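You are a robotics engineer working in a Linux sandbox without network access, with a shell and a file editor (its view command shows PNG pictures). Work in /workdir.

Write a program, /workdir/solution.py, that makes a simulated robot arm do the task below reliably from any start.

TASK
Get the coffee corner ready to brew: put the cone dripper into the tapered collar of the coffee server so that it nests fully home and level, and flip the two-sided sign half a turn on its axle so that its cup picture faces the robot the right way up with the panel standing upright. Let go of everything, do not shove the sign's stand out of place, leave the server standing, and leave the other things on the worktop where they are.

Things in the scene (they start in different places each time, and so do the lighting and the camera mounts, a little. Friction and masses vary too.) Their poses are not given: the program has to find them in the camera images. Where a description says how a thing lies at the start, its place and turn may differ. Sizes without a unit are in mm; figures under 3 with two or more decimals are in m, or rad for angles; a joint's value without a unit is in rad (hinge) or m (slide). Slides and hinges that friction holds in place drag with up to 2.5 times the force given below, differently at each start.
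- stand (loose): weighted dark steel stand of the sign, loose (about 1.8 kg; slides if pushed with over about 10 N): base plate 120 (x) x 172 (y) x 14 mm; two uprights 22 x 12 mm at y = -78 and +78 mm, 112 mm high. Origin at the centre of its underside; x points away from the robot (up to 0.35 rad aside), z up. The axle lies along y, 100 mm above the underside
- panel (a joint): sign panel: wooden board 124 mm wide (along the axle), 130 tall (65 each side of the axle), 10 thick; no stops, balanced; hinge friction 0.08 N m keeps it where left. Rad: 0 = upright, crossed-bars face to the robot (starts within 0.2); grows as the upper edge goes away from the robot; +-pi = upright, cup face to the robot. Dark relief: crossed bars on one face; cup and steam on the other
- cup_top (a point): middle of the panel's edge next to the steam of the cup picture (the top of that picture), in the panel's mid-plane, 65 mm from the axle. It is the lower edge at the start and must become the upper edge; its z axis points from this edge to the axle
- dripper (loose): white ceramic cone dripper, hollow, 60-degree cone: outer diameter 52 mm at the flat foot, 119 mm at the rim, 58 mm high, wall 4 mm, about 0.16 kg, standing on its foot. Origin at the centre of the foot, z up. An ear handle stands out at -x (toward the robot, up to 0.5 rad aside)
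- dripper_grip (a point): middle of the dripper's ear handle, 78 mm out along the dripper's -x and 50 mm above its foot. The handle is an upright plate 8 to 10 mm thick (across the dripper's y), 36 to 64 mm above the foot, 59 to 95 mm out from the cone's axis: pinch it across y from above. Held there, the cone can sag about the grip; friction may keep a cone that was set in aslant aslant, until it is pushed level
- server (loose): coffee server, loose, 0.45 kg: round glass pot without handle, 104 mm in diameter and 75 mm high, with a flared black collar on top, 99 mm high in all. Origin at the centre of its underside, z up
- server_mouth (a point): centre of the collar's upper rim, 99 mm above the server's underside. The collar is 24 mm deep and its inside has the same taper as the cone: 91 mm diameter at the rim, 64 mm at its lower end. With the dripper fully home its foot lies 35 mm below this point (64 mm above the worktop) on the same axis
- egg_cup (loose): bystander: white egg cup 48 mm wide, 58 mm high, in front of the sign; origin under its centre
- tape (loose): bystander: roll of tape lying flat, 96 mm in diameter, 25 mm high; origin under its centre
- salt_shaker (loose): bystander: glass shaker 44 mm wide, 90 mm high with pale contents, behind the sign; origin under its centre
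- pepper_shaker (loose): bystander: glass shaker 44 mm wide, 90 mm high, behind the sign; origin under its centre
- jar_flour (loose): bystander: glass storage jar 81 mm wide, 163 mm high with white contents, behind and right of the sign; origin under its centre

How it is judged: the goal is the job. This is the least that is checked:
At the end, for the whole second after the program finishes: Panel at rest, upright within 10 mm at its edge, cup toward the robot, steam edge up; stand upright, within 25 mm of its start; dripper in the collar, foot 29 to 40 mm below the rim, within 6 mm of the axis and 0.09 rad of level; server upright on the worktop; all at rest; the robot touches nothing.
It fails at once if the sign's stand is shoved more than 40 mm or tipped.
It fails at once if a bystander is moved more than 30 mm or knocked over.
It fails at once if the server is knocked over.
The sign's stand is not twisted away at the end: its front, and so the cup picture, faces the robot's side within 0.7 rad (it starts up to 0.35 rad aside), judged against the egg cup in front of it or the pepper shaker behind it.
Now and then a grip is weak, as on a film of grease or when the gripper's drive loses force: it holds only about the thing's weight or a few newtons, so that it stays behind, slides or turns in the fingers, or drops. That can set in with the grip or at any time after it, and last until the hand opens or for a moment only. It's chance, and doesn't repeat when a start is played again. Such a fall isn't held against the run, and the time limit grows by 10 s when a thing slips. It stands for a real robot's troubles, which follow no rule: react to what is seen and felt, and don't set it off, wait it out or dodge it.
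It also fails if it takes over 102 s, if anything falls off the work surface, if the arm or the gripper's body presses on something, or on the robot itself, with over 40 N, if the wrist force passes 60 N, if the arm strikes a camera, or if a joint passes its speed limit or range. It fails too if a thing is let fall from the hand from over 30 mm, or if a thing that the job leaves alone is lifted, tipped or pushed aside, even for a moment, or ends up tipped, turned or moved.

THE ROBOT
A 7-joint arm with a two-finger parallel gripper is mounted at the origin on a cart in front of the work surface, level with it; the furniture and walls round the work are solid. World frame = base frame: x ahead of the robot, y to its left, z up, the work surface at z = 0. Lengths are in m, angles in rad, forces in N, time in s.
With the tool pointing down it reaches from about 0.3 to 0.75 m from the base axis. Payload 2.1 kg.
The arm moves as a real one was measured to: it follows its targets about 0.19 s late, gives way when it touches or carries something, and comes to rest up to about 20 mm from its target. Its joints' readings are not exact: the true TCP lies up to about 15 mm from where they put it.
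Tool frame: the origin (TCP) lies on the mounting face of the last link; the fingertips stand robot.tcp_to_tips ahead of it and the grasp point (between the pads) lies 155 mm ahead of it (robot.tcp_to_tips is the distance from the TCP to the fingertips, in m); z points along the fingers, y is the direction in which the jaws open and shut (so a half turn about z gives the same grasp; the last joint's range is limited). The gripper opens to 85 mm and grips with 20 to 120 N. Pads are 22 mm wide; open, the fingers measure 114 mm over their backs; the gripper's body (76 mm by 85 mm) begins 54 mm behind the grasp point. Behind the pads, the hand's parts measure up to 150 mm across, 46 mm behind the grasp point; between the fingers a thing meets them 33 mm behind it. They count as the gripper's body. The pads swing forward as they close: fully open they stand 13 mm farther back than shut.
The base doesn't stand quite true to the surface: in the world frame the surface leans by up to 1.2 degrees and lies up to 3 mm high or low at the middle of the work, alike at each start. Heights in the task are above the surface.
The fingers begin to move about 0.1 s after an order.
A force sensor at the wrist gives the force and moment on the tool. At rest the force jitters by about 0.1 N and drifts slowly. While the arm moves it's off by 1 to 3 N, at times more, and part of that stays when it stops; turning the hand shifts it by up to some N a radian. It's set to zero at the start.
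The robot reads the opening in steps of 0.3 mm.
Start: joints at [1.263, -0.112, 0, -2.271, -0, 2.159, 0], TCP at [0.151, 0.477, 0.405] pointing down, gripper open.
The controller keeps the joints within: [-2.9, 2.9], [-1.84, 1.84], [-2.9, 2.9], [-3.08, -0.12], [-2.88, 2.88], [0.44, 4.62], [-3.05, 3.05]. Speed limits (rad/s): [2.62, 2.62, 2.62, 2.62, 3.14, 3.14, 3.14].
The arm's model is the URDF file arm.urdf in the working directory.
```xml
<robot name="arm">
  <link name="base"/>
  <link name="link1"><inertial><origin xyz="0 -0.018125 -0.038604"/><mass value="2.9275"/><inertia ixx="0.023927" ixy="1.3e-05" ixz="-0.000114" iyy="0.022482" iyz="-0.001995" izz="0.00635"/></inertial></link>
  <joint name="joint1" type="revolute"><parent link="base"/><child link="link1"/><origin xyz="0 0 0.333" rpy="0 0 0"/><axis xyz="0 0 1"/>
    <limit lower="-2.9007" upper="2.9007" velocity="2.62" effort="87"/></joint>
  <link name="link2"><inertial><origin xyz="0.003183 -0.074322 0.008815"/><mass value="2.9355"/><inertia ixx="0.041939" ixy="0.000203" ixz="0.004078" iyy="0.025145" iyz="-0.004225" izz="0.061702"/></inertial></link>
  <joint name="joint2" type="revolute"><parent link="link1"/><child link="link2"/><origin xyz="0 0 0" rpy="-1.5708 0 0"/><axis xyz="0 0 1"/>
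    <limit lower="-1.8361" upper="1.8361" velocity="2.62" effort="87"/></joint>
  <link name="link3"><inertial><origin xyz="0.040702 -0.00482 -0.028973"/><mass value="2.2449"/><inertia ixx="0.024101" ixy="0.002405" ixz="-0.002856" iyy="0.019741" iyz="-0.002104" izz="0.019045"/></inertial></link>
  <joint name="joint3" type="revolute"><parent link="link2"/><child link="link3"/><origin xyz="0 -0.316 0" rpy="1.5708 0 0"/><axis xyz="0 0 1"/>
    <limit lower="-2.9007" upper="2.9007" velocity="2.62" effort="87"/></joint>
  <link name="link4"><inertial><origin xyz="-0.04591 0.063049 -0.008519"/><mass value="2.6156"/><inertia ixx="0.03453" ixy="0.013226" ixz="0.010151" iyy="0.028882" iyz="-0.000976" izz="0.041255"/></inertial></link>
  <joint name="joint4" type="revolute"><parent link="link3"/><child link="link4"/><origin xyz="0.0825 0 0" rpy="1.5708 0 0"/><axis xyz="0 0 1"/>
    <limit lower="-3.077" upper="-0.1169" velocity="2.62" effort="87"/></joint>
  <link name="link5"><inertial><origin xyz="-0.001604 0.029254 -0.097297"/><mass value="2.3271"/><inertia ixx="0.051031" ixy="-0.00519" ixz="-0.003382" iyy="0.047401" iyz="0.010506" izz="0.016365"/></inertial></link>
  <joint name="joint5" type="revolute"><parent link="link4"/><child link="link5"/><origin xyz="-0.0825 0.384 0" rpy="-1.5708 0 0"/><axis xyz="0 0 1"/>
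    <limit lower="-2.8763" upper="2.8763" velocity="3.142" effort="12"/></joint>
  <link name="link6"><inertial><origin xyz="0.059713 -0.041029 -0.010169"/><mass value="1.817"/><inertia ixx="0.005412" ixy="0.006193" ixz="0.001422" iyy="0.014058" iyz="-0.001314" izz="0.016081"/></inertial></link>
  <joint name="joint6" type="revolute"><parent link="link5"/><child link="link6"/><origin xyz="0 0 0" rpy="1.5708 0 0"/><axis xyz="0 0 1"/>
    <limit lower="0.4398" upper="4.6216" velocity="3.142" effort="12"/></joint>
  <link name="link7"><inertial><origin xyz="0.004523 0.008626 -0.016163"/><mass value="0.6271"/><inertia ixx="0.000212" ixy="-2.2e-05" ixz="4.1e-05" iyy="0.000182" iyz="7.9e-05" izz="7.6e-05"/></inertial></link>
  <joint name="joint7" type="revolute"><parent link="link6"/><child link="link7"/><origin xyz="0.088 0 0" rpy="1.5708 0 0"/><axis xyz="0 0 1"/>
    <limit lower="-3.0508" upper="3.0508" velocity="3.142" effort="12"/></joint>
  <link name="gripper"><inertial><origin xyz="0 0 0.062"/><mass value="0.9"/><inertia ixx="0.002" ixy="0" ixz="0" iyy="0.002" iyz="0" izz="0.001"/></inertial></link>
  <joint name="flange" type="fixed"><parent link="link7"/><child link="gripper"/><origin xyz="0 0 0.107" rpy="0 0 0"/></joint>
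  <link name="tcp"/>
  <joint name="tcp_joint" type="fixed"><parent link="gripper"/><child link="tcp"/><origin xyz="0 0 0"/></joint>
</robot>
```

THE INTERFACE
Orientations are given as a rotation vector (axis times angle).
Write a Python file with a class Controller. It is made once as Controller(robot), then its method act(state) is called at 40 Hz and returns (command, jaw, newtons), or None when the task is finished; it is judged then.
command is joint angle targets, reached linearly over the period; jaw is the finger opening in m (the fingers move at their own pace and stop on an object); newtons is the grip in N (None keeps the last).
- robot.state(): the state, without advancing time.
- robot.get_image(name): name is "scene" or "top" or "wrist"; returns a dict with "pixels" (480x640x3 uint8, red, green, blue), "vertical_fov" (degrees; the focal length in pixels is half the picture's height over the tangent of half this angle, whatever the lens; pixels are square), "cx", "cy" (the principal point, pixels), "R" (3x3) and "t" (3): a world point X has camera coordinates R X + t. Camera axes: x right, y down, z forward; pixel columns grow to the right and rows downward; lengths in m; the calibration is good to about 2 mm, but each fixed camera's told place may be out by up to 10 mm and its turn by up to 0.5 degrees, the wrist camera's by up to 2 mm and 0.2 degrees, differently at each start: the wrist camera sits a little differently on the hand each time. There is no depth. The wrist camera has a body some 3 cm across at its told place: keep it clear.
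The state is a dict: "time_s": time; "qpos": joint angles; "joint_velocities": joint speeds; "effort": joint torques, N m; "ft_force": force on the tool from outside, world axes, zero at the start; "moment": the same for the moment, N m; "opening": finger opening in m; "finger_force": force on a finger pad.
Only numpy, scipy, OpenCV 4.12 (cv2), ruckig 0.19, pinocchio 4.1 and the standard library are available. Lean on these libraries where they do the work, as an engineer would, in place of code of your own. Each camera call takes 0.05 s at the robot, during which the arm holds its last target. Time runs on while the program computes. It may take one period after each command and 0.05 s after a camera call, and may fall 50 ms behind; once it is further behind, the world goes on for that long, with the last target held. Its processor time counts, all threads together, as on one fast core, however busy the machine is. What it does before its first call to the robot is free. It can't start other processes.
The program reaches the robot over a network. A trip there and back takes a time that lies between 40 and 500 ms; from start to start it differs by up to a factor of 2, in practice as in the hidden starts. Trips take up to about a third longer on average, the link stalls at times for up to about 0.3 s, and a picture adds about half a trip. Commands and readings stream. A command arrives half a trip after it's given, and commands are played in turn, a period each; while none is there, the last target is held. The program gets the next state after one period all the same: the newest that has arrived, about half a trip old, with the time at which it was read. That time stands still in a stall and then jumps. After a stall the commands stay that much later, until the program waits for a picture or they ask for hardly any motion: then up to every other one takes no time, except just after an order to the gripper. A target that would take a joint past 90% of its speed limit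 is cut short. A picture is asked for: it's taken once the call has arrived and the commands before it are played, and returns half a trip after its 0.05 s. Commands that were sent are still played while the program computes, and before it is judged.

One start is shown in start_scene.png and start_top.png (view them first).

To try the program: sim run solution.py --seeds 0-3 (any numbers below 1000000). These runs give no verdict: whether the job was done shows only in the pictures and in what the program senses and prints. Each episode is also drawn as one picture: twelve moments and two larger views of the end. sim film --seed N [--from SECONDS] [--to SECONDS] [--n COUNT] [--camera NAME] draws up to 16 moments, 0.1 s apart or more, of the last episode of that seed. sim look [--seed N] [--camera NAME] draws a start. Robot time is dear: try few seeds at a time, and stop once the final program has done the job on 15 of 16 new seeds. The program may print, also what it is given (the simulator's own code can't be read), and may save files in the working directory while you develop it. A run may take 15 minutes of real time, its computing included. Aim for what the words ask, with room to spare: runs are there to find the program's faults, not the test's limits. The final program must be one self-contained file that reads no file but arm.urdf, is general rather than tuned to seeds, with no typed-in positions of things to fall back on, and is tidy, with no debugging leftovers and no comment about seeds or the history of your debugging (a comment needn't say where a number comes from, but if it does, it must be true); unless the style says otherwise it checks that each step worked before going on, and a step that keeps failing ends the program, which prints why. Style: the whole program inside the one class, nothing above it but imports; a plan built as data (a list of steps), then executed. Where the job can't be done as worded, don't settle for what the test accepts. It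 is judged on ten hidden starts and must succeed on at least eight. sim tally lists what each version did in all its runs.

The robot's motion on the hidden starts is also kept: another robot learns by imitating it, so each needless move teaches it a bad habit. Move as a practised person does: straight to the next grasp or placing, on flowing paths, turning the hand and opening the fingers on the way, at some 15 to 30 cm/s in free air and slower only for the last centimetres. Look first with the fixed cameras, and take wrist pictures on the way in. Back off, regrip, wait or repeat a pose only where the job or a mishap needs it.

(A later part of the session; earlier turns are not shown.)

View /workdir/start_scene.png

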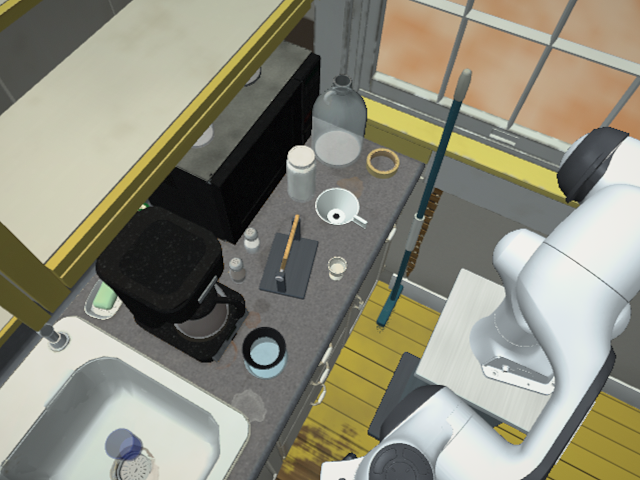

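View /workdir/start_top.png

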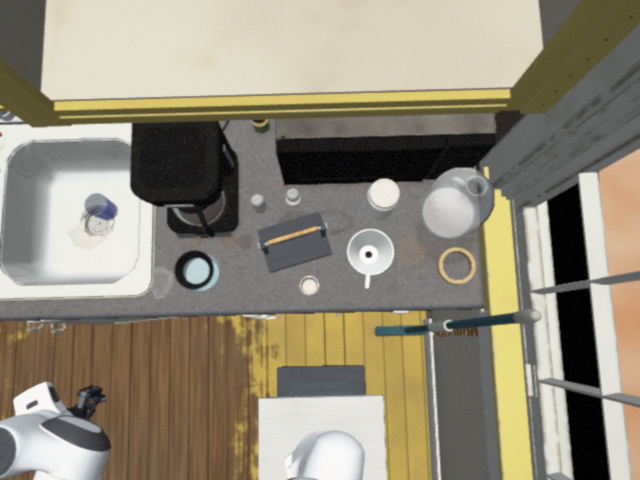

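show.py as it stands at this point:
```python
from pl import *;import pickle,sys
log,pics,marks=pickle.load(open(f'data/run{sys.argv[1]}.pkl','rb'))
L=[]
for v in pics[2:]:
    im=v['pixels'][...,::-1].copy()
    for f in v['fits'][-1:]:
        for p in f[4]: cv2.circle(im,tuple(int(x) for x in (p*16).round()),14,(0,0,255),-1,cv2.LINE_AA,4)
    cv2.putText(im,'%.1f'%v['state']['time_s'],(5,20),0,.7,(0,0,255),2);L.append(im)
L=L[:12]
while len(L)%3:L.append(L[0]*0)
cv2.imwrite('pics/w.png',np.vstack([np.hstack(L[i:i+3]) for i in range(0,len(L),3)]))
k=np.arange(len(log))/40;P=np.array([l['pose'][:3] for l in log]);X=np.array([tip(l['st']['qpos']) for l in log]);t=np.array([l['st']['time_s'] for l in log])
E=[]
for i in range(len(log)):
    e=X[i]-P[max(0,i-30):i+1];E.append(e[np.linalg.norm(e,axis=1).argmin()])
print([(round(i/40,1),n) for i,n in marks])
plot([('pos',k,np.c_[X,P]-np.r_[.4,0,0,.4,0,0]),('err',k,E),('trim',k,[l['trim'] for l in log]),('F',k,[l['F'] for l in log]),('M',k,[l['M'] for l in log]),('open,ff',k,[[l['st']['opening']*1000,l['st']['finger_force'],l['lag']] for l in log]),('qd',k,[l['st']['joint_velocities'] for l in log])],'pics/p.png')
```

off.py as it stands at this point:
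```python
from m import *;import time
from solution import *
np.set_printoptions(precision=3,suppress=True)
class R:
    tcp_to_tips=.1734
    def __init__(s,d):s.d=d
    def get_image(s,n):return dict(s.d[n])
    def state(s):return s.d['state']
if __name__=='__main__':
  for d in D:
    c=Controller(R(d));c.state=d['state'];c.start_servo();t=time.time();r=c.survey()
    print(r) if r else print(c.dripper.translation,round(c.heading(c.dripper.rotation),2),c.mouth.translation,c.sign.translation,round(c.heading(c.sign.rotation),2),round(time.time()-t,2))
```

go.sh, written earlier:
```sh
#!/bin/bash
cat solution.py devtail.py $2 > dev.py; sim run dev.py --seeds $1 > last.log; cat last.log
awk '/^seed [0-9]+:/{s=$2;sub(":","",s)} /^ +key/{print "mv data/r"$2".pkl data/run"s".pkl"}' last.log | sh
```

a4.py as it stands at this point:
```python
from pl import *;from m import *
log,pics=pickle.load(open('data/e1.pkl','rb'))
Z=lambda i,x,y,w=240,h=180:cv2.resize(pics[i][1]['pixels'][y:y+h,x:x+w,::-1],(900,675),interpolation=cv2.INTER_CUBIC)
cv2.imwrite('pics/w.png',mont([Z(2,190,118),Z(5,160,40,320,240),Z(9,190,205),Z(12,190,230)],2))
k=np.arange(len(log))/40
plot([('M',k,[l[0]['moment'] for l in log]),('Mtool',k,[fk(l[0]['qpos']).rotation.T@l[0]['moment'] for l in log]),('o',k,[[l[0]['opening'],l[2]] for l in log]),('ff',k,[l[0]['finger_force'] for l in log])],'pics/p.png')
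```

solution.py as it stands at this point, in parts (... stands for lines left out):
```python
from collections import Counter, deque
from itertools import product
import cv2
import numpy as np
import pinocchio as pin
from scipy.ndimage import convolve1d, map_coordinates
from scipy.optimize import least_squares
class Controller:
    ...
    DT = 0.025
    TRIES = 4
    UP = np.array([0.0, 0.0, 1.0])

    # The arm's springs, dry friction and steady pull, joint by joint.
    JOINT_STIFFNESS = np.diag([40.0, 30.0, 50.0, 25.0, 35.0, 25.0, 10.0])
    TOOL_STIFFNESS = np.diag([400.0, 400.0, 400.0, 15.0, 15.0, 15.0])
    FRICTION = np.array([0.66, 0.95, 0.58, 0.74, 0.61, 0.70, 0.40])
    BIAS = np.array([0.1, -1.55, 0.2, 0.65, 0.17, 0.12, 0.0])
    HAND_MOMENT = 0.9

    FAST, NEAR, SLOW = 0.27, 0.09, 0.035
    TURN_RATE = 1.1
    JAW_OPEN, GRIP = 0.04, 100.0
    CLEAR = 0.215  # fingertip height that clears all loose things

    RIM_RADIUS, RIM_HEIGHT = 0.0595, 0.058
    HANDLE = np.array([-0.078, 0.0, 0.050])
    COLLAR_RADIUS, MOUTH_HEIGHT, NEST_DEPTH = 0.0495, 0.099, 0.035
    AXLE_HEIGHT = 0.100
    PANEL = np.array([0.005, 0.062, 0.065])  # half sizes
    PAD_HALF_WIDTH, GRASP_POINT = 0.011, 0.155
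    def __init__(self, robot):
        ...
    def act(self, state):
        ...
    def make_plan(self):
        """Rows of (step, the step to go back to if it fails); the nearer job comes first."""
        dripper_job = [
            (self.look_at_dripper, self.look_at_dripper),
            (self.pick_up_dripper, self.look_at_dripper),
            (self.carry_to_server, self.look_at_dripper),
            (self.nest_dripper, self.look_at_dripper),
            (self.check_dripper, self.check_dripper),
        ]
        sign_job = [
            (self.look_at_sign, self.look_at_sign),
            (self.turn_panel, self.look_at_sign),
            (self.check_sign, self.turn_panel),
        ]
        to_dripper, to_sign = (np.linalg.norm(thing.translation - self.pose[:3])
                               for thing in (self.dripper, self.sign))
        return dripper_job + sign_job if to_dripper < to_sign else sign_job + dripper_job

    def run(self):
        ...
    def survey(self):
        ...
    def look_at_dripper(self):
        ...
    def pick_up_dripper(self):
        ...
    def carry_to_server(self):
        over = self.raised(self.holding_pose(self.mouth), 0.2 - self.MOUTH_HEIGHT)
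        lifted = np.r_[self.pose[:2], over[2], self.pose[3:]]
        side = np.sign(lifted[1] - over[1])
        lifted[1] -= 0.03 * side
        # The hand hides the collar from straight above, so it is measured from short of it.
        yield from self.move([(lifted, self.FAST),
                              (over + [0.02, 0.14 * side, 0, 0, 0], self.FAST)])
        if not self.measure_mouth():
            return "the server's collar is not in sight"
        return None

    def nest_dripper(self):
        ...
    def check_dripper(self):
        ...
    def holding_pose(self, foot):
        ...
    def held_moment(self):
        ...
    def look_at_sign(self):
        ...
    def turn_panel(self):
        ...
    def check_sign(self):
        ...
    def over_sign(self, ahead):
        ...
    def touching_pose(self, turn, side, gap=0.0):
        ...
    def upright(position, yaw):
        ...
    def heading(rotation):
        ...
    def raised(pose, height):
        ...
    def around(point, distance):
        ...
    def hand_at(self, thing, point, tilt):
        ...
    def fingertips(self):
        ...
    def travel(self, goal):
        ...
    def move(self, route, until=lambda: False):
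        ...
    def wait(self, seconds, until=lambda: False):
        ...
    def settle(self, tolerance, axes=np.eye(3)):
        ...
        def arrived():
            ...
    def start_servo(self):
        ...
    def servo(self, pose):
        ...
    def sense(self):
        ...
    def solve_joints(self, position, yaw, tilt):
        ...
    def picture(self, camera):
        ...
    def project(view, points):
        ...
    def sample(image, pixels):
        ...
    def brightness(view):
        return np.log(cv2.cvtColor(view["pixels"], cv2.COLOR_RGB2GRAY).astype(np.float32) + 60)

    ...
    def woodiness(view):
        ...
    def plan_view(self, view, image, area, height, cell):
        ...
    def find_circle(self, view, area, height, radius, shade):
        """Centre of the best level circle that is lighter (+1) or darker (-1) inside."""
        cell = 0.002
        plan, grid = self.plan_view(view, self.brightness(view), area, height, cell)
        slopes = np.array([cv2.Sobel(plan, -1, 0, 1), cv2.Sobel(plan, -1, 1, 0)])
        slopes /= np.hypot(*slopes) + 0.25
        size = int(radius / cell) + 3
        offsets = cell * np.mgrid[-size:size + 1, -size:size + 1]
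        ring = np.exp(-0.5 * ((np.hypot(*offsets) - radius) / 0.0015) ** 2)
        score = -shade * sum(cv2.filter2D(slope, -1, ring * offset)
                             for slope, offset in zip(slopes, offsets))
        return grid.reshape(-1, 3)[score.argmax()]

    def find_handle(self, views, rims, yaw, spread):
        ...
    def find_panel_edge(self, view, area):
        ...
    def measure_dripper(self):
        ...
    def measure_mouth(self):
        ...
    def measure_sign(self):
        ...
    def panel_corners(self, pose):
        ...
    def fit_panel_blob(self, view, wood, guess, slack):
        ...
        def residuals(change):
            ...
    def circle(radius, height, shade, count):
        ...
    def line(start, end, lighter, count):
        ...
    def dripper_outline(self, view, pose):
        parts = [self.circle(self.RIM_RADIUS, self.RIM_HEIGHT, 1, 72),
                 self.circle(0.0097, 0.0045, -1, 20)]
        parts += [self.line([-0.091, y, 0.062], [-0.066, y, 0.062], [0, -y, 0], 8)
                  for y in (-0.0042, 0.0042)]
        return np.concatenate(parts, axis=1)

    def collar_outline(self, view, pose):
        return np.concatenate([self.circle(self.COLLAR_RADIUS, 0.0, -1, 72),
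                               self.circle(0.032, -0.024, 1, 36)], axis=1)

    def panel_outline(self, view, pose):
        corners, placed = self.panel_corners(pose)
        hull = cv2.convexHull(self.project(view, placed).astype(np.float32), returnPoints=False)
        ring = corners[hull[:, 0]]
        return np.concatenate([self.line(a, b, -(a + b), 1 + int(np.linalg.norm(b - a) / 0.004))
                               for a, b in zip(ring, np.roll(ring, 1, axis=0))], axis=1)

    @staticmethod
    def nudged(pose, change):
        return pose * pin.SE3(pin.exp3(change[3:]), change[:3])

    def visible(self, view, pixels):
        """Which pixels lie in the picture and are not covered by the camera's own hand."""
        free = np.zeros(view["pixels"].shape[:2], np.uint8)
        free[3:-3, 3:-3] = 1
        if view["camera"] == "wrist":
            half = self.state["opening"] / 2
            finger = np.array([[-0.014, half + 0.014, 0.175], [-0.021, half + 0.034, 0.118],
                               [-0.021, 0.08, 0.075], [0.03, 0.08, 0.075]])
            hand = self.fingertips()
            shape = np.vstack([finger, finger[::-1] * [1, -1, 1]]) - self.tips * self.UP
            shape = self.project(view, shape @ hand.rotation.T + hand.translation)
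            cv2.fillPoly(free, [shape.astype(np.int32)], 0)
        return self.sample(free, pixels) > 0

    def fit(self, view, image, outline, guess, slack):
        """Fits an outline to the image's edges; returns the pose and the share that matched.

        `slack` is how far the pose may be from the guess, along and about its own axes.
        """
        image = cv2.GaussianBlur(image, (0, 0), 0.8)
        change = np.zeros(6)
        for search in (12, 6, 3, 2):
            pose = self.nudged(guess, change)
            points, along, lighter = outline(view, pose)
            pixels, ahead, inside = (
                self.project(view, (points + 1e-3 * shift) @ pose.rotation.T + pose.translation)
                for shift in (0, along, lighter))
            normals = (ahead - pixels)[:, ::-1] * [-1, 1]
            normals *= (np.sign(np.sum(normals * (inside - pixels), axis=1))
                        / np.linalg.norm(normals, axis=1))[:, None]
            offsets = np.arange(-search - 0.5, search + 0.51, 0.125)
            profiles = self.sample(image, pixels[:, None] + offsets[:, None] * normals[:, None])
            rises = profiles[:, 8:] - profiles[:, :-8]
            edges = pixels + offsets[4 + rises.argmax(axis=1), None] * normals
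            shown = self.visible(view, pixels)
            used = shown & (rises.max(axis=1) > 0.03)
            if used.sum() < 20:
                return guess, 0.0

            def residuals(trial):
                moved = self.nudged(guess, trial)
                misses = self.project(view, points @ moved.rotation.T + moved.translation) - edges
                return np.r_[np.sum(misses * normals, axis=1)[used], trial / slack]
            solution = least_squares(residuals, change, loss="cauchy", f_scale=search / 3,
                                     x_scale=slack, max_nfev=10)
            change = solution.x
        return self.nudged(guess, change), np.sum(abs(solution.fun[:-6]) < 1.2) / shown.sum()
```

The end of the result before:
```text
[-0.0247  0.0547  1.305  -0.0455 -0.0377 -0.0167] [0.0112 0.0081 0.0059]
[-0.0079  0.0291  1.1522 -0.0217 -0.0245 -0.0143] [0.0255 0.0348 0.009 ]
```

```bash
cd /workdir; python3 - <<'E'
s=open('solution.py').read()
s=s.replace("HAND_MOMENT = 0.9","HAND_MOMENT = 1.3")
s=s.replace("lifted[1] -= 0.03 * side","lifted += [-0.015, -0.03 * side, 0, 0, 0.15]")
s=s.replace("[0.02, 0.14 * side, 0, 0, 0]","[0, 0.12 * side, 0, 0, 0.25]")
s=s.replace("(self.carry_to_server, self.look_at_dripper)","(self.carry_to_server, self.nest_dripper)")
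open('solution.py','w').write(s)
E
./go.sh 0; python3 show.py 0
```

View /workdir/pics/w.png

View /workdir/pics/p.png

```text
seed 0: ran (18.85 s, 0.14 s of it while the program computed)
  peaks (forces smoothed over 0.04 s; joint_speed as a share of its limit): {'wrist_N': 11.65, 'joint_speed': 0.34}
  printed:
    key 545931
    survey [0.472 0.213 0.   ] -0.2 [ 0.462 -0.225  0.099] [0.5725 0.022  0.1   ] -0.35 0.875 1.05
        wrist dripper_outline [ 0.4882  0.2093 -0.0018] [-0.0098 -0.0421 -0.18  ] 0.89
    3.4 look_at_dripper 
    6.8 pick_up_dripper 
        wrist collar_outline [ 0.4853 -0.2501  0.0858] [-0.0001 -0.0006  0.    ] 0.68
    9.6 carry_to_server 
    12.8 nest_dripper 
        wrist dripper_outline [ 0.5213 -0.2921  0.0508] [ 0.      0.     -0.8719] 0.0
    14.4 check_dripper rel [ 0.     0.    -0.035] tilt [ 0. -0.] level [-0.0397  0.0172]
    check_dripper: the dripper is not in the collar; going back to check_dripper
        wrist dripper_outline [ 0.5244 -0.2817  0.0491] [ 0.1453 -0.0958  0.1522] 0.47
    15.4 check_dripper rel [ 0.     0.    -0.035] tilt [ 0. -0.] level [-0.0397  0.0172]
    check_dripper: the dripper is not in the collar; going back to check_dripper
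        wrist dripper_outline [ 0.5213 -0.2921  0.0508] [ 0.      0.     -0.8719] 0.0
    16.4 check_dripper rel [ 0.     0.    -0.035] tilt [ 0. -0.] level [-0.0397  0.0172]
    check_dripper: the dripper is not in the collar; going back to check_dripper
        wrist dripper_outline [ 0.5213 -0.2921  0.0508] [ 0.      0.     -0.8719] 0.0
    17.4 check_dripper rel [ 0.     0.    -0.035] tilt [ 0. -0.] level [-0.0397  0.0172]
    Stopped: check_dripper keeps failing: the dripper is not in the collar
seed 0 drawn, picture: /workdir/pics/film_19_0.png
1 run
[(0.0, 'look_at_dripper'), (1.9, 'pick_up_dripper'), (5.2, 'carry_to_server'), (7.5, 'nest_dripper'), (10.7, 'check_dripper'), (11.8, 'check_dripper'), (12.2, 'check_dripper'), (12.7, 'check_dripper')]
```

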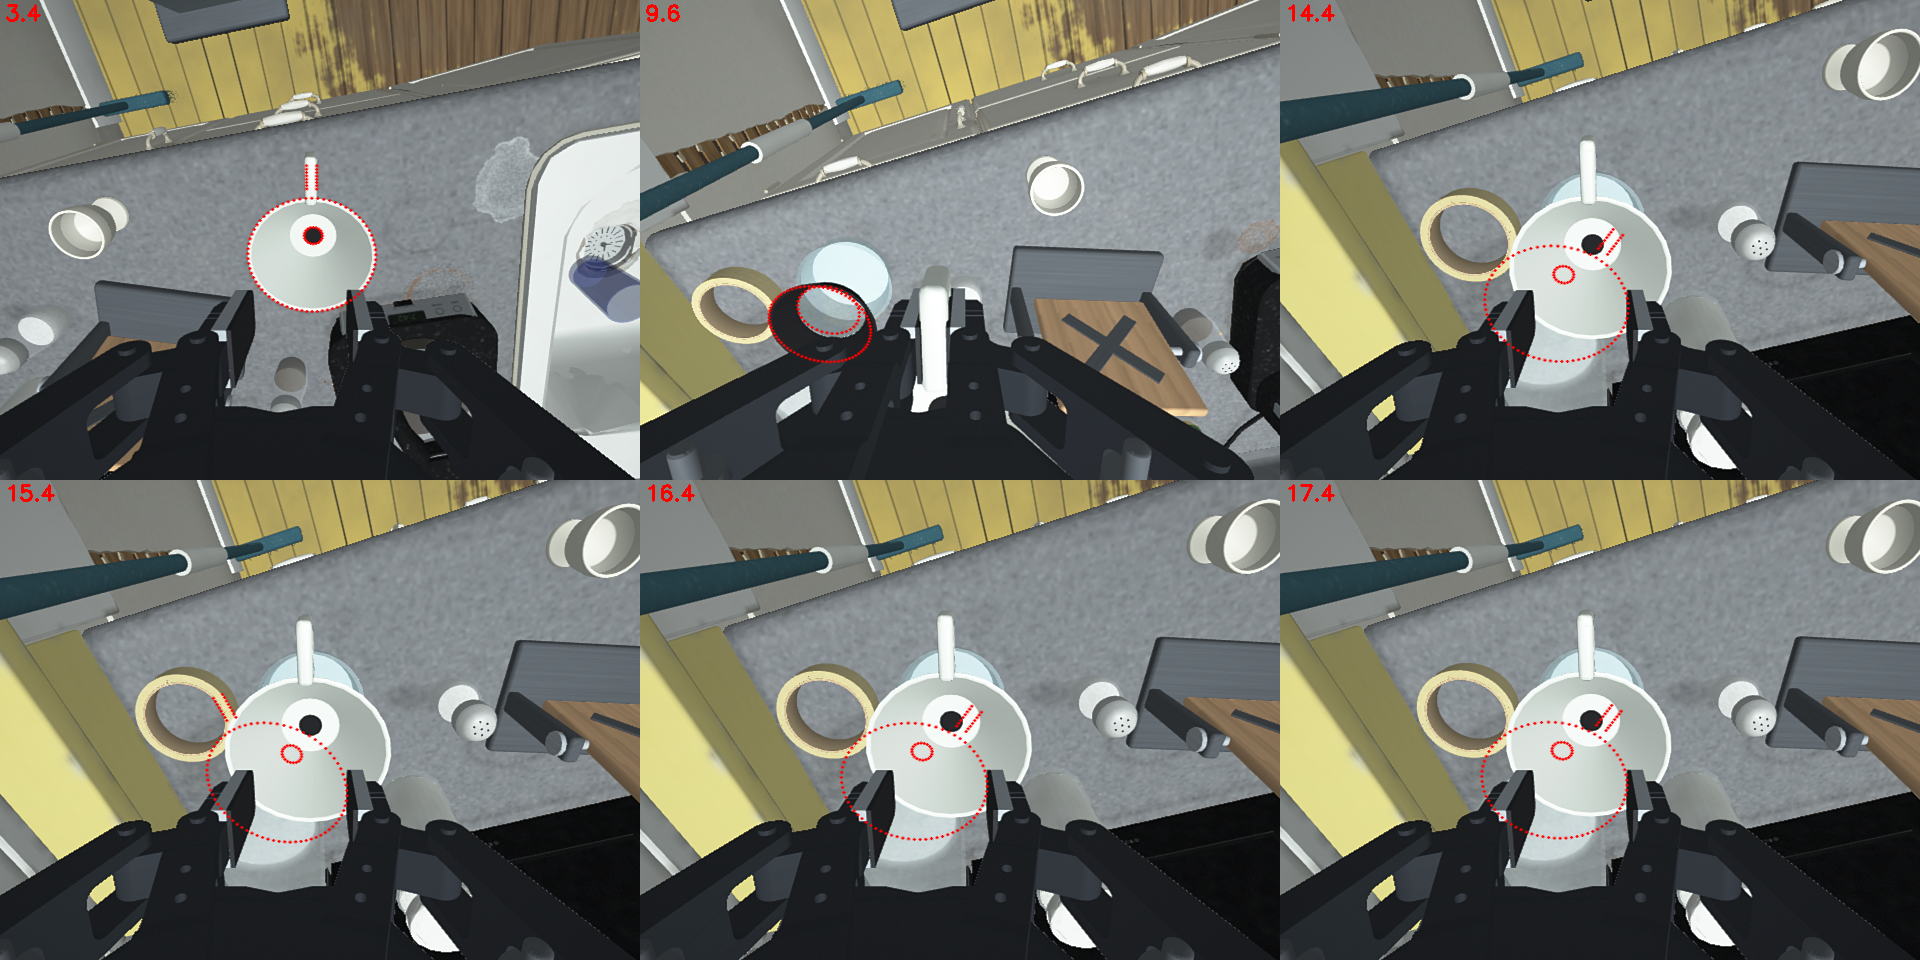

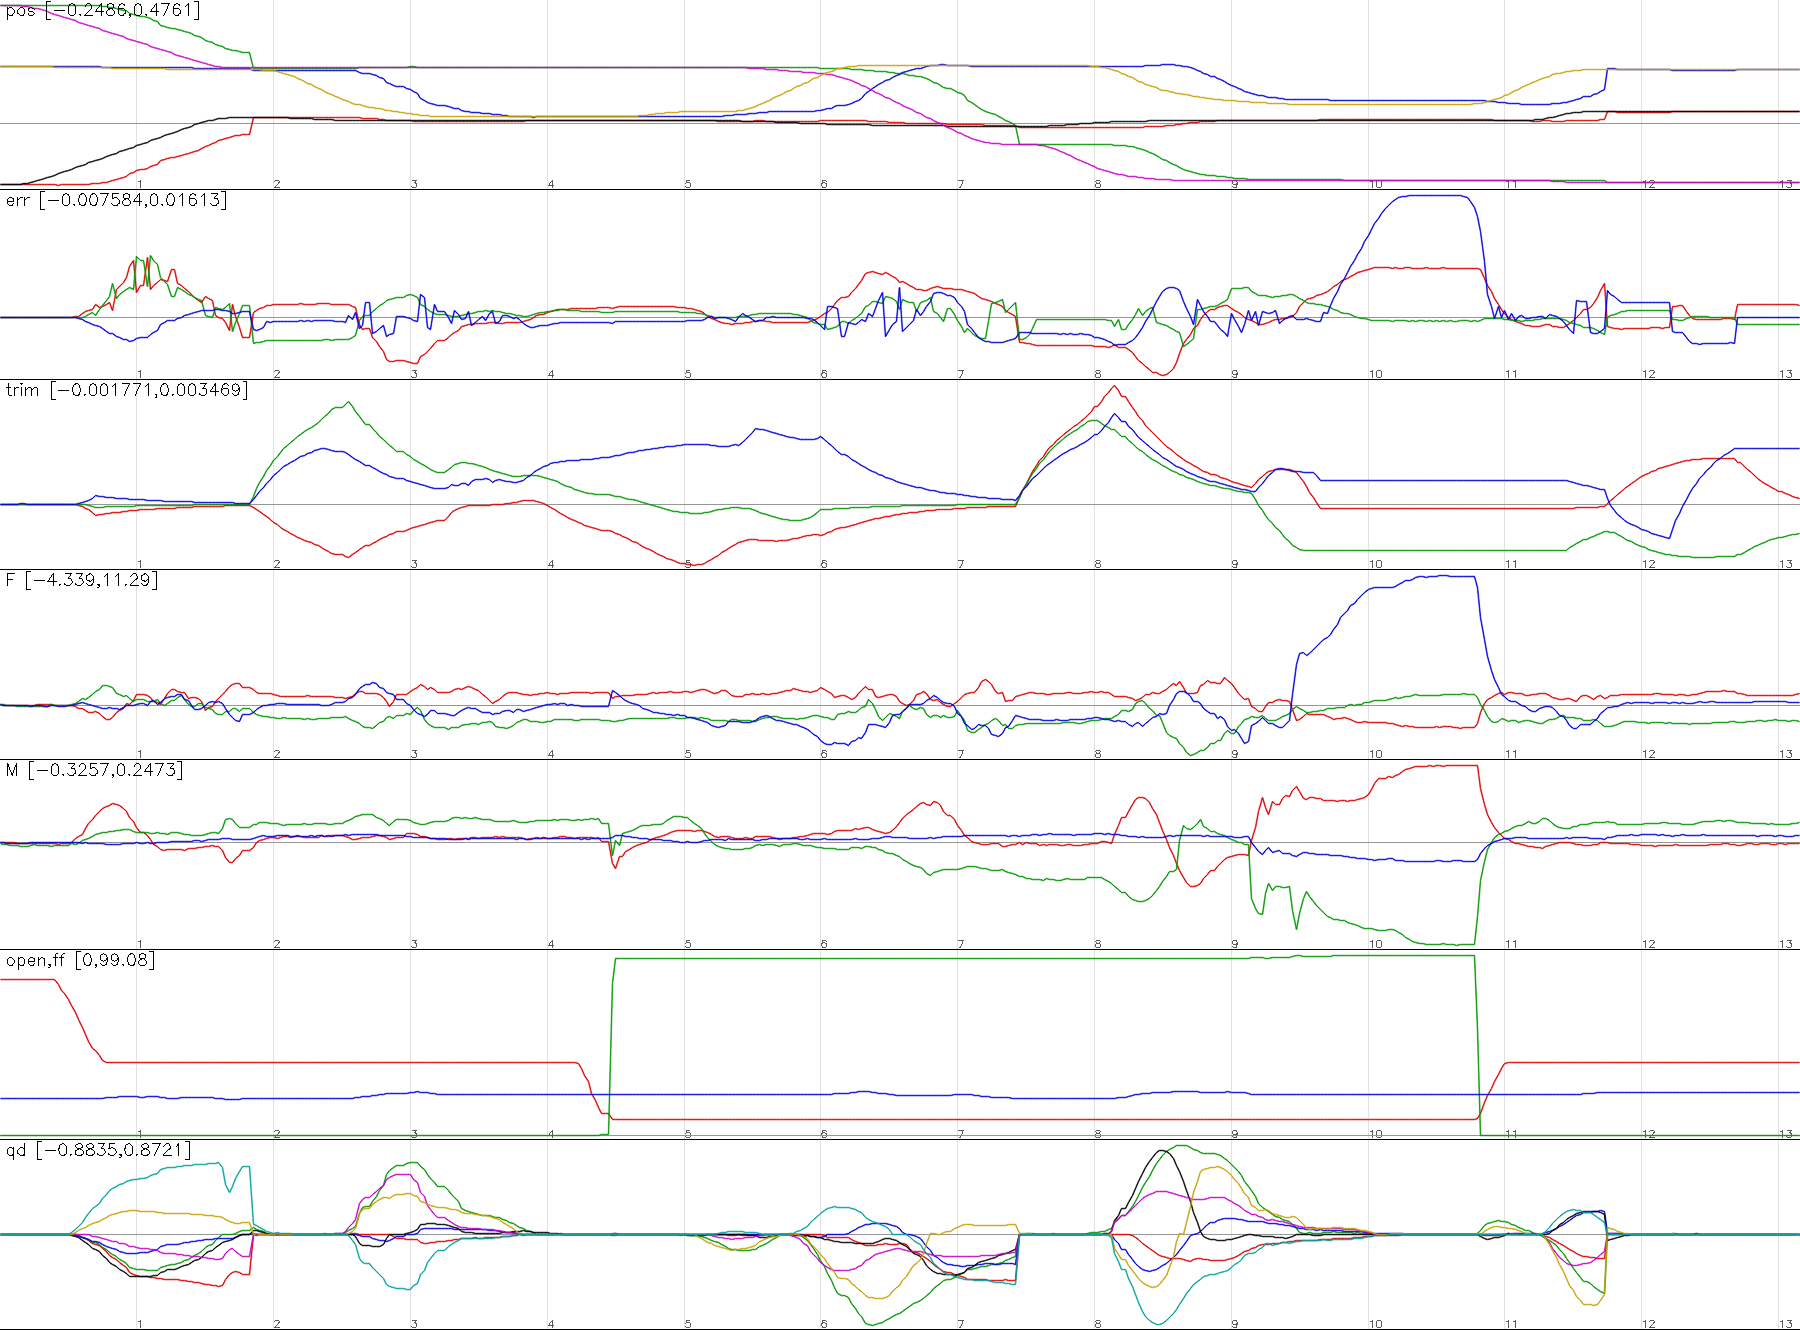

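```bash
cd /workdir; cp data/run0.pkl data/old0.pkl; python3 - <<'E'
s=open('solution.py').read()
a=s.index("    def collar_outline");b=s.index("    def panel_outline")
s=s[:a]+'''    def collar_outline(self, view, pose):
        """The black collar's silhouette: both ends' outer circles, less the hole they share."""
        eye = pose.actInv(-view["R"].T @ view["t"])
        ends = [(0.0, self.COLLAR_RADIUS, 0.0455), (-0.024, 0.036, 0.032)]
        parts = []
        for (height, *radii), (other_height, *other_radii) in (ends, ends[::-1]):
            for radius, other_radius, shade in zip(radii, other_radii, (-1, 1)):
                circle = self.circle(radius, height, shade, 72)
                on_other = eye + (circle[0] - eye) * (other_height - eye[2]) / (height - eye[2])
                margin = shade * (other_radius - np.linalg.norm(on_other[:, :2], axis=1))
                parts.append(circle[:, margin > 0.001])
        return np.concatenate(parts, axis=1)

'''+s[b:]
s=s.replace('''np.log(cv2.cvtColor(view["pixels"], cv2.COLOR_RGB2GRAY).astype(np.float32) + 60)''','''cv2.cvtColor(view["pixels"], cv2.COLOR_RGB2GRAY).astype(np.float32) / 255''')
s=s.replace("slopes /= np.hypot(*slopes) + 0.25","slopes *= self.visible(view, self.project(view, grid)) / (np.hypot(*slopes) + 0.18)")
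s=s.replace("radius) / 0.0015)","radius) / 0.002)")
s=s.replace("rises.max(axis=1) > 0.03","rises.max(axis=1) > 0.02")
open('solution.py','w').write(s)
E
cat > cal.py <<'E'
from off import *;import sys
np.set_printoptions(precision=4,suppress=True,linewidth=200)
c=Controller(None);c.tips=.1734
V=[]
log,pics=pickle.load(open('data/e1.pkl','rb'))
def mk(i):
    v=pics[i][1];v.update(camera='wrist',focal=240/np.tan(np.radians(v['vertical_fov'])/2),state=pics[i][2]);return v
P=pickle.load(open('data/old0.pkl','rb'))[1]
def resid(v,p,o):
    im=cv2.GaussianBlur(c.brightness(v),(0,0),.8);pt,al,li=o
    px,ah,ins=(c.project(v,(pt+1e-3*s)@p.rotation.T+p.translation) for s in(0,al,li))
    s=np.arange(-2,2,.05);pr=lambda d:map_coordinates(im,(px[:,None]+(s+d)[:,None]*(ins-px)[:,None]).transpose(2,0,1)[::-1],order=3)
    r=s[(pr(.4)-pr(-.4)).argmax(1)][c.visible(v,px)];return (round(float(np.median(r)),2),round(float(r.std()),2)) if len(r) else None
def parts(v,p,f):
    o=f(v,p);key=np.round(np.linalg.norm(o[0,:,:2],axis=1),4)*(o[0,:,2]<.06);return {float(k):resid(v,p,o[:,key==k]) for k in np.unique(key)}
if __name__=='__main__':
  for v in(mk(8),mk(9),P[3]):
    c.state=v['state'];c.picture=lambda n:v;c.mouth=c.upright([.46,-.225,.099],0);print(c.measure_mouth(),c.mouth.translation,parts(v,c.mouth,c.collar_outline))
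  for v in(mk(2),mk(10),mk(11),P[2],P[4]):
    c.state=v['state'];c.picture=lambda n:v;c.dripper=c.upright([.47,.21,0] if v is not P[4] else [.485,-.25,.051],-.2);print(c.measure_dripper(),c.dripper.translation,c.dripper.rotation[:2,2],parts(v,c.dripper,c.dripper_outline))
E
python3 cal.py; python3 off.py
```

```text
False [ 0.46  -0.225  0.099] {0.032: (0.48, 1.49), 0.0495: (0.93, 1.57)}
True [ 0.471  -0.2348  0.0987] {0.032: (-0.05, 0.32), 0.0495: (0.0, 0.16)}
True [ 0.4807 -0.2425  0.0925] {0.032: (-0.95, 0.75), 0.036: (-0.32, 0.33), 0.0455: (-2.0, 0.31), 0.0495: (0.43, 0.51)}
True [ 0.488   0.2065 -0.003 ] [-0.0389  0.0177] {0.0: (-2.0, 0.0), 0.0097: (0.1, 0.08), 0.0595: (0.05, 0.18)}
True [ 0.4881  0.2072 -0.0016] [-0.0382  0.0163] {0.0: (-2.0, 0.0), 0.0097: (0.1, 0.08), 0.0595: (0.1, 0.28)}
False [0.47 0.21 0.  ] [ 0. -0.] {0.0: (-2.0, 1.95), 0.0097: None, 0.0595: (-0.05, 1.51)}
True [ 0.4883  0.2093 -0.0018] [-0.0404  0.0174] {0.0: (-2.0, 0.0), 0.0097: (0.1, 0.11), 0.0595: (0.0, 0.31)}
True [ 0.4891 -0.2527  0.0683] [-0.0514  0.0237] {0.0: (-2.0, 1.21), 0.0097: (0.13, 0.09), 0.0595: (0.08, 0.58)}
[0.472 0.213 0.   ] -0.2 [ 0.462 -0.225  0.099] [0.573 0.022 0.1  ] -0.35 0.18
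[ 0.506 -0.154  0.   ] 0.24 [0.475 0.307 0.099] [0.531 0.07  0.1  ] 0.3 0.2
[ 0.499 -0.115  0.   ] -0.1 [0.475 0.308 0.099] [0.609 0.078 0.1  ] -0.3 0.2
[0.447 0.257 0.   ] 0.08 [ 0.474 -0.193  0.099] [ 0.537 -0.011  0.1  ] 0.05 0.19
[0.465 0.295 0.   ] 0.68 [ 0.507 -0.138  0.099] [0.603 0.06  0.1  ] -0.3 0.2
[0.45  0.252 0.   ] -0.64 [ 0.454 -0.215  0.099] [0.582 0.006 0.1  ] -0.15 0.15
[ 0.545 -0.204  0.   ] 0.34 [0.469 0.188 0.099] [ 0.46  -0.026  0.1  ] -0.1 0.16
[ 0.453 -0.166  0.   ] 0.08 [0.44  0.318 0.099] [0.606 0.051 0.1  ] -0.2 0.16
[0.449 0.212 0.   ] -0.84 [ 0.502 -0.215  0.099] [ 0.559 -0.017  0.1  ] 0.2 0.16
[ 0.492 -0.192  0.   ] -0.6 [0.485 0.32  0.099] [0.468 0.06  0.1  ] 0.2 0.17
[0.437 0.324 0.   ] -0.34 [ 0.474 -0.204  0.099] [0.595 0.045 0.1  ] -0.25 0.18
[0.462 0.346 0.   ] 0.78 [ 0.488 -0.133  0.099] [0.484 0.09  0.1  ] -0.3 0.2
[ 0.485 -0.238  0.   ] 0.5 [0.467 0.236 0.099] [0.502 0.022 0.1  ] -0.25 0.2
[0.488 0.335 0.   ] 0.26 [ 0.497 -0.243  0.099] [ 0.466 -0.03   0.1  ] -0.15 0.2
[ 0.463 -0.197  0.   ] -0.32 [0.433 0.3   0.099] [ 0.543 -0.026  0.1  ] 0.25 0.19
[0.43 0.24 0.  ] -0.48 [ 0.436 -0.163  0.099] [0.57  0.018 0.1  ] -0.3 0.16
```

```bash
cd /workdir; cat > z.py <<'E'
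from cal import *
v=P[3];c.state=v['state'];p=c.upright([.4807,-.2425,.0925],0);o=c.collar_outline(v,p)
im=cv2.resize(v['pixels'][235:370,115:265,::-1],None,fx=8,fy=8,interpolation=cv2.INTER_CUBIC);im=(255*(im/255)**.6).astype(np.uint8)
px=c.project(v,o[0]+p.translation)
for q,k in zip(px,c.visible(v,px)):cv2.circle(im,tuple(((q-[115,235]+.5)*8).astype(int).tolist()),2,(0,0,255) if k else (0,255,0),-1)
cv2.imwrite('pics/z.png',im)
E
python3 z.py
```

View /workdir/pics/z.png

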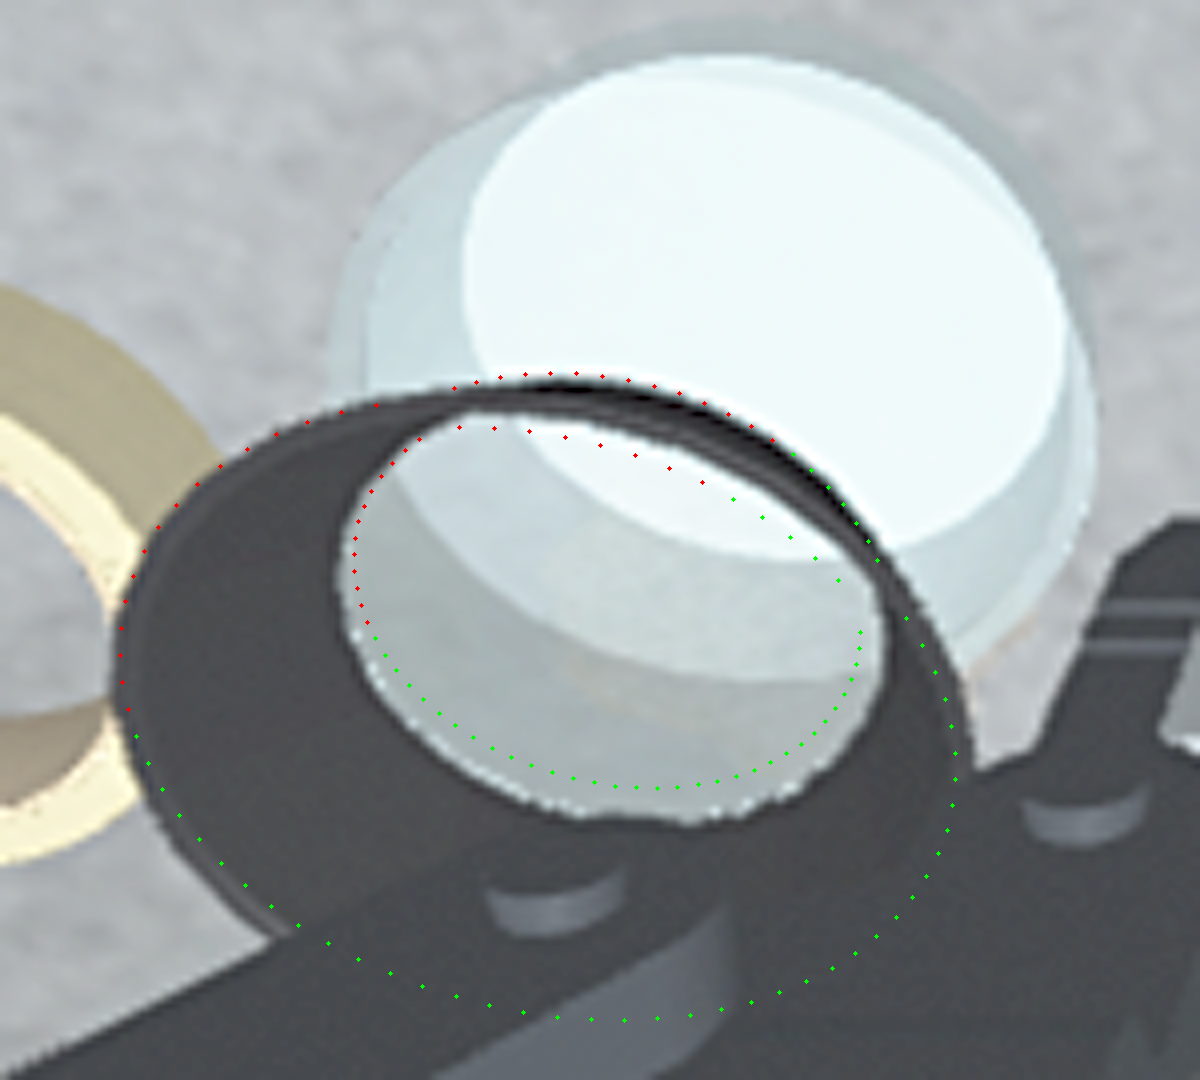

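```bash
cd /workdir; cat > z.py <<'E'
from cal import *
for v,L in((P[3],[((277,290),-.011),((250,303),-.007),((237,331),-.0135),((195,337),-.0175),((172,345),-.0175),((0,452),-.0175),((324,289),-.011),((345,303),-.007),((355,332),-.0135),((388,337),-.0175),((590,440),-.0175)]),(P[2],[((252,290),-.011),((212,303),-.007),((180,335),-.0135),((130,340),-.0175),((0,415),-.0175),((215,405),-.03)])):
    c.state=v['state'];h=c.fingertips();print(v['state']['opening'])
    for p,x in L:
        o=h.actInv(-v['R'].T@v['t']);d=h.rotation.T@v['R'].T@[(p[0]-v['cx'])/v['focal'],(p[1]-v['cy'])/v['focal'],1];print(p,o+d*(x-o[0])/d[0])
E
python3 z.py
```

```text
0.008428
(277, 290) [-0.011   0.0053 -0.0061]
(250, 303) [-0.007   0.0159 -0.0102]
(237, 331) [-0.0135  0.0125 -0.0444]
(195, 337) [-0.0175  0.0214 -0.0549]
(172, 345) [-0.0175  0.0261 -0.059 ]
(0, 452) [-0.0175  0.0416 -0.0932]
(324, 289) [-0.011  -0.0144 -0.005 ]
(345, 303) [-0.007  -0.023  -0.0101]
(355, 332) [-0.0135 -0.0241 -0.045 ]
(388, 337) [-0.0175 -0.0324 -0.0548]
(590, 440) [-0.0175 -0.0629 -0.0906]
0.040033
(252, 290) [-0.011   0.0189  0.0014]
(212, 303) [-0.007   0.0352 -0.0045]
(180, 335) [-0.0135  0.0336 -0.0426]
(130, 340) [-0.0175  0.044  -0.0527]
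(0, 415) [-0.0175  0.0553 -0.083 ]
(215, 405) [-0.03    0.0063 -0.0935]
```

```bash
cd /workdir; python3 - <<'E'
s=open('solution.py').read()
a=s.index('            half = self.state["opening"] / 2');b=s.index("            cv2.fillPoly(free")
s=s[:a]+'''            shut = np.array([[42, 280], [58, 322], [86, 327], [345, 480]])
            spread = np.array([[1200, 0], [1600, 0], [2100, 0], [2300, 0]])  # pixels per m
            finger = shut + self.state["opening"] * spread
            shape = np.vstack([finger, finger[::-1] * [-1, 1]]) + [295, 0]
'''+s[b:]
open('solution.py','w').write(s)
E
python3 cal.py; cat > z.py <<'E'
from cal import *
L=[]
for v in(P[3],P[2],mk(5),mk(2)):
    c.state=v['state'];g=np.stack(np.meshgrid(np.arange(640),np.arange(480)),-1);im=v['pixels'][...,::-1].copy();im[~c.visible(v,g),2]=150;L.append(im[240:])
cv2.imwrite('pics/z.png',mont(L,2))
E
python3 z.py
```

View /workdir/pics/z.png

```text
False [ 0.46  -0.225  0.099] {0.032: (0.65, 1.53), 0.0495: (0.95, 1.53)}
True [ 0.471  -0.2347  0.0988] {0.032: (-0.07, 0.35), 0.0495: (0.0, 0.16)}
True [ 0.4792 -0.2402  0.0957] {0.032: (-1.4, 1.44), 0.036: (-0.05, 0.49), 0.0455: (-2.0, 0.16), 0.0495: (0.7, 0.72)}
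True [ 0.488   0.2065 -0.003 ] [-0.039   0.0172] {0.0: (-2.0, 0.0), 0.0097: (0.1, 0.07), 0.0595: (0.0, 0.18)}
True [ 0.4881  0.2072 -0.0017] [-0.0383  0.0166] {0.0: (-2.0, 0.0), 0.0097: (0.1, 0.08), 0.0595: (0.1, 0.27)}
False [0.47 0.21 0.  ] [ 0. -0.] {0.0: (-2.0, 1.95), 0.0097: (1.85, 1.66), 0.0595: (-0.15, 1.44)}
True [ 0.4884  0.2093 -0.0019] [-0.0405  0.0173] {0.0: (-2.0, 0.0), 0.0097: (0.1, 0.1), 0.0595: (0.0, 0.32)}
True [ 0.4892 -0.2527  0.0681] [-0.0523  0.0242] {0.0: (-2.0, 1.27), 0.0097: (0.15, 0.1), 0.0595: (0.05, 0.56)}
```

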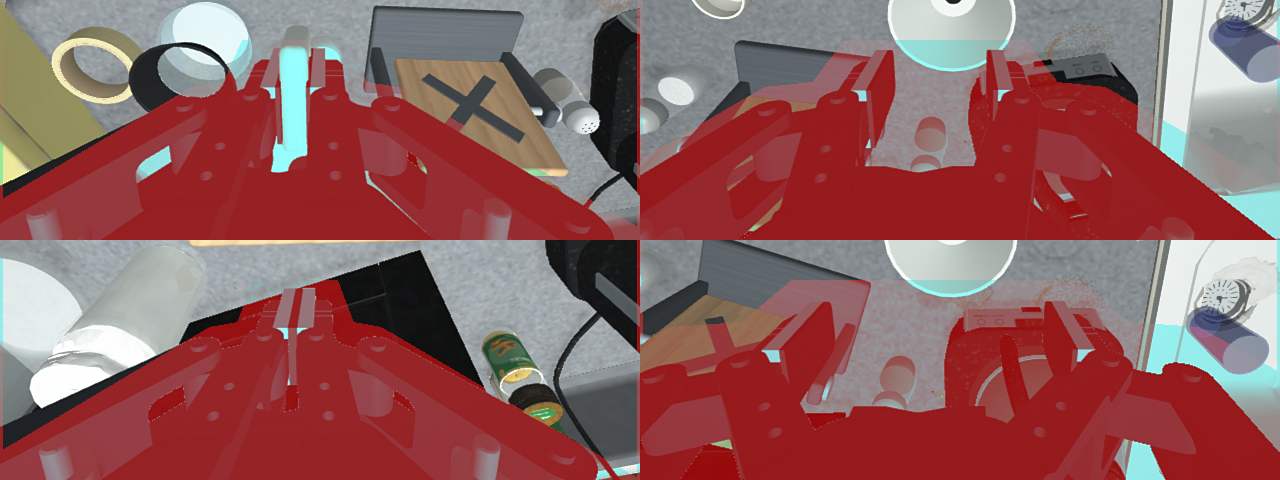

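```bash
cd /workdir; python3 - <<'E'
s=open('solution.py').read()
a=s.index('            shut = np.array');b=s.index("            finger = shut")
s=s[:a]+'''            # Half the hand's silhouette when shut, and how it spreads per metre of opening.
            shut = np.array([[-8, 395], [-8, 280], [42, 280], [58, 322], [86, 327], [345, 480]])
            spread = np.outer([1200, 1200, 1200, 1600, 2100, 2300], [1, 0])
'''+s[b:]
s=s.replace('finger = shut + self.state["opening"] * spread','finger = np.maximum(shut + self.state["opening"] * spread, 0)')
open('solution.py','w').write(s)
E
cat > z.py <<'E'
from cal import *
def edges(v,p,o,w):
    im=cv2.GaussianBlur(c.brightness(v),(0,0),.6);pt,al,li=o
    px,ah,ins=(c.project(v,(pt+1e-3*s)@p.rotation.T+p.translation) for s in(0,al,li))
    n=(ah-px)[:,::-1]*[-1,1];n*=(np.sign((n*(ins-px)).sum(1))/np.linalg.norm(n,axis=1))[:,None]
    s=np.arange(-w,w,.05);pr=lambda d:map_coordinates(im,(px[:,None]+(s+d)[:,None]*n[:,None]).transpose(2,0,1)[::-1],order=3)
    d=pr(.5)-pr(-.5);return px+s[d.argmax(1),None]*n,n,c.visible(v,px)&(d.max(1)>.04)
V=[mk(8),mk(9),P[3]];X=np.tile([.472,-.235,.099],(3,1));keys=[.0495,.0455,.036,.032];x=np.r_[X.ravel(),np.zeros(8)]
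Rr=pin.exp3(np.array([-.017,-.02,0]))
def mod(o,k,x):
    pt=o[0].copy()
    for j,key in enumerate(keys):
        m=abs(k-key)<1e-5;pt[m,:2]*=1+x[9+j]/key;pt[m,2]+=x[13+j]
    return pt
for w in(9,6,4,3,2,2):
    E=[]
    for i,v in enumerate(V):
        c.state=v['state'];p=pin.SE3(Rr,x[3*i:3*i+3]);o=c.collar_outline(v,p);k=np.linalg.norm(o[0,:,:2],axis=1);E.append((o,k,*edges(v,p,[mod(o,k,x),o[1],o[2]],w)))
    f=lambda x:np.hstack([((c.project(V[i],mod(o,k,x)@Rr.T+x[3*i:3*i+3])-e)*n).sum(1)[m] for i,(o,k,e,n,m) in enumerate(E)]+[x[9:]/.003,x[[12,14]]/.0003])
    s=least_squares(f,x,loss='soft_l1',x_scale=.01);x=s.x;print(x,s.fun.std())
E
python3 z.py
```

```text
[ 0.4662 -0.2347  0.1079  0.4677 -0.2337  0.1058  0.472  -0.2317  0.1076 -0.0013  0.0009 -0.0012  0.     -0.0004 -0.      0.0003  0.0011] 0.323876380834372
[ 0.4658 -0.2345  0.1088  0.4675 -0.2336  0.1066  0.4699 -0.2293  0.1112 -0.0014  0.0009 -0.0007  0.     -0.0008 -0.      0.001   0.0008] 0.22739448780043636
[ 0.4658 -0.2345  0.1089  0.4675 -0.2336  0.1067  0.4698 -0.2292  0.1114 -0.0014  0.0009 -0.0004  0.     -0.0009 -0.      0.0013  0.0007] 0.22977339210799785
[ 0.4658 -0.2345  0.109   0.4675 -0.2336  0.1067  0.4698 -0.2292  0.1115 -0.0014  0.0009 -0.0004  0.     -0.0009 -0.      0.0013  0.0007] 0.229350126733335
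[ 0.4658 -0.2345  0.109   0.4675 -0.2336  0.1067  0.4698 -0.2292  0.1115 -0.0014  0.0009 -0.0004  0.     -0.0009 -0.      0.0013  0.0007] 0.22944370048013388
[ 0.4658 -0.2345  0.109   0.4675 -0.2336  0.1067  0.4698 -0.2292  0.1114 -0.0014  0.0009 -0.0004  0.     -0.0009 -0.      0.0013  0.0007] 0.22946656337329596
```

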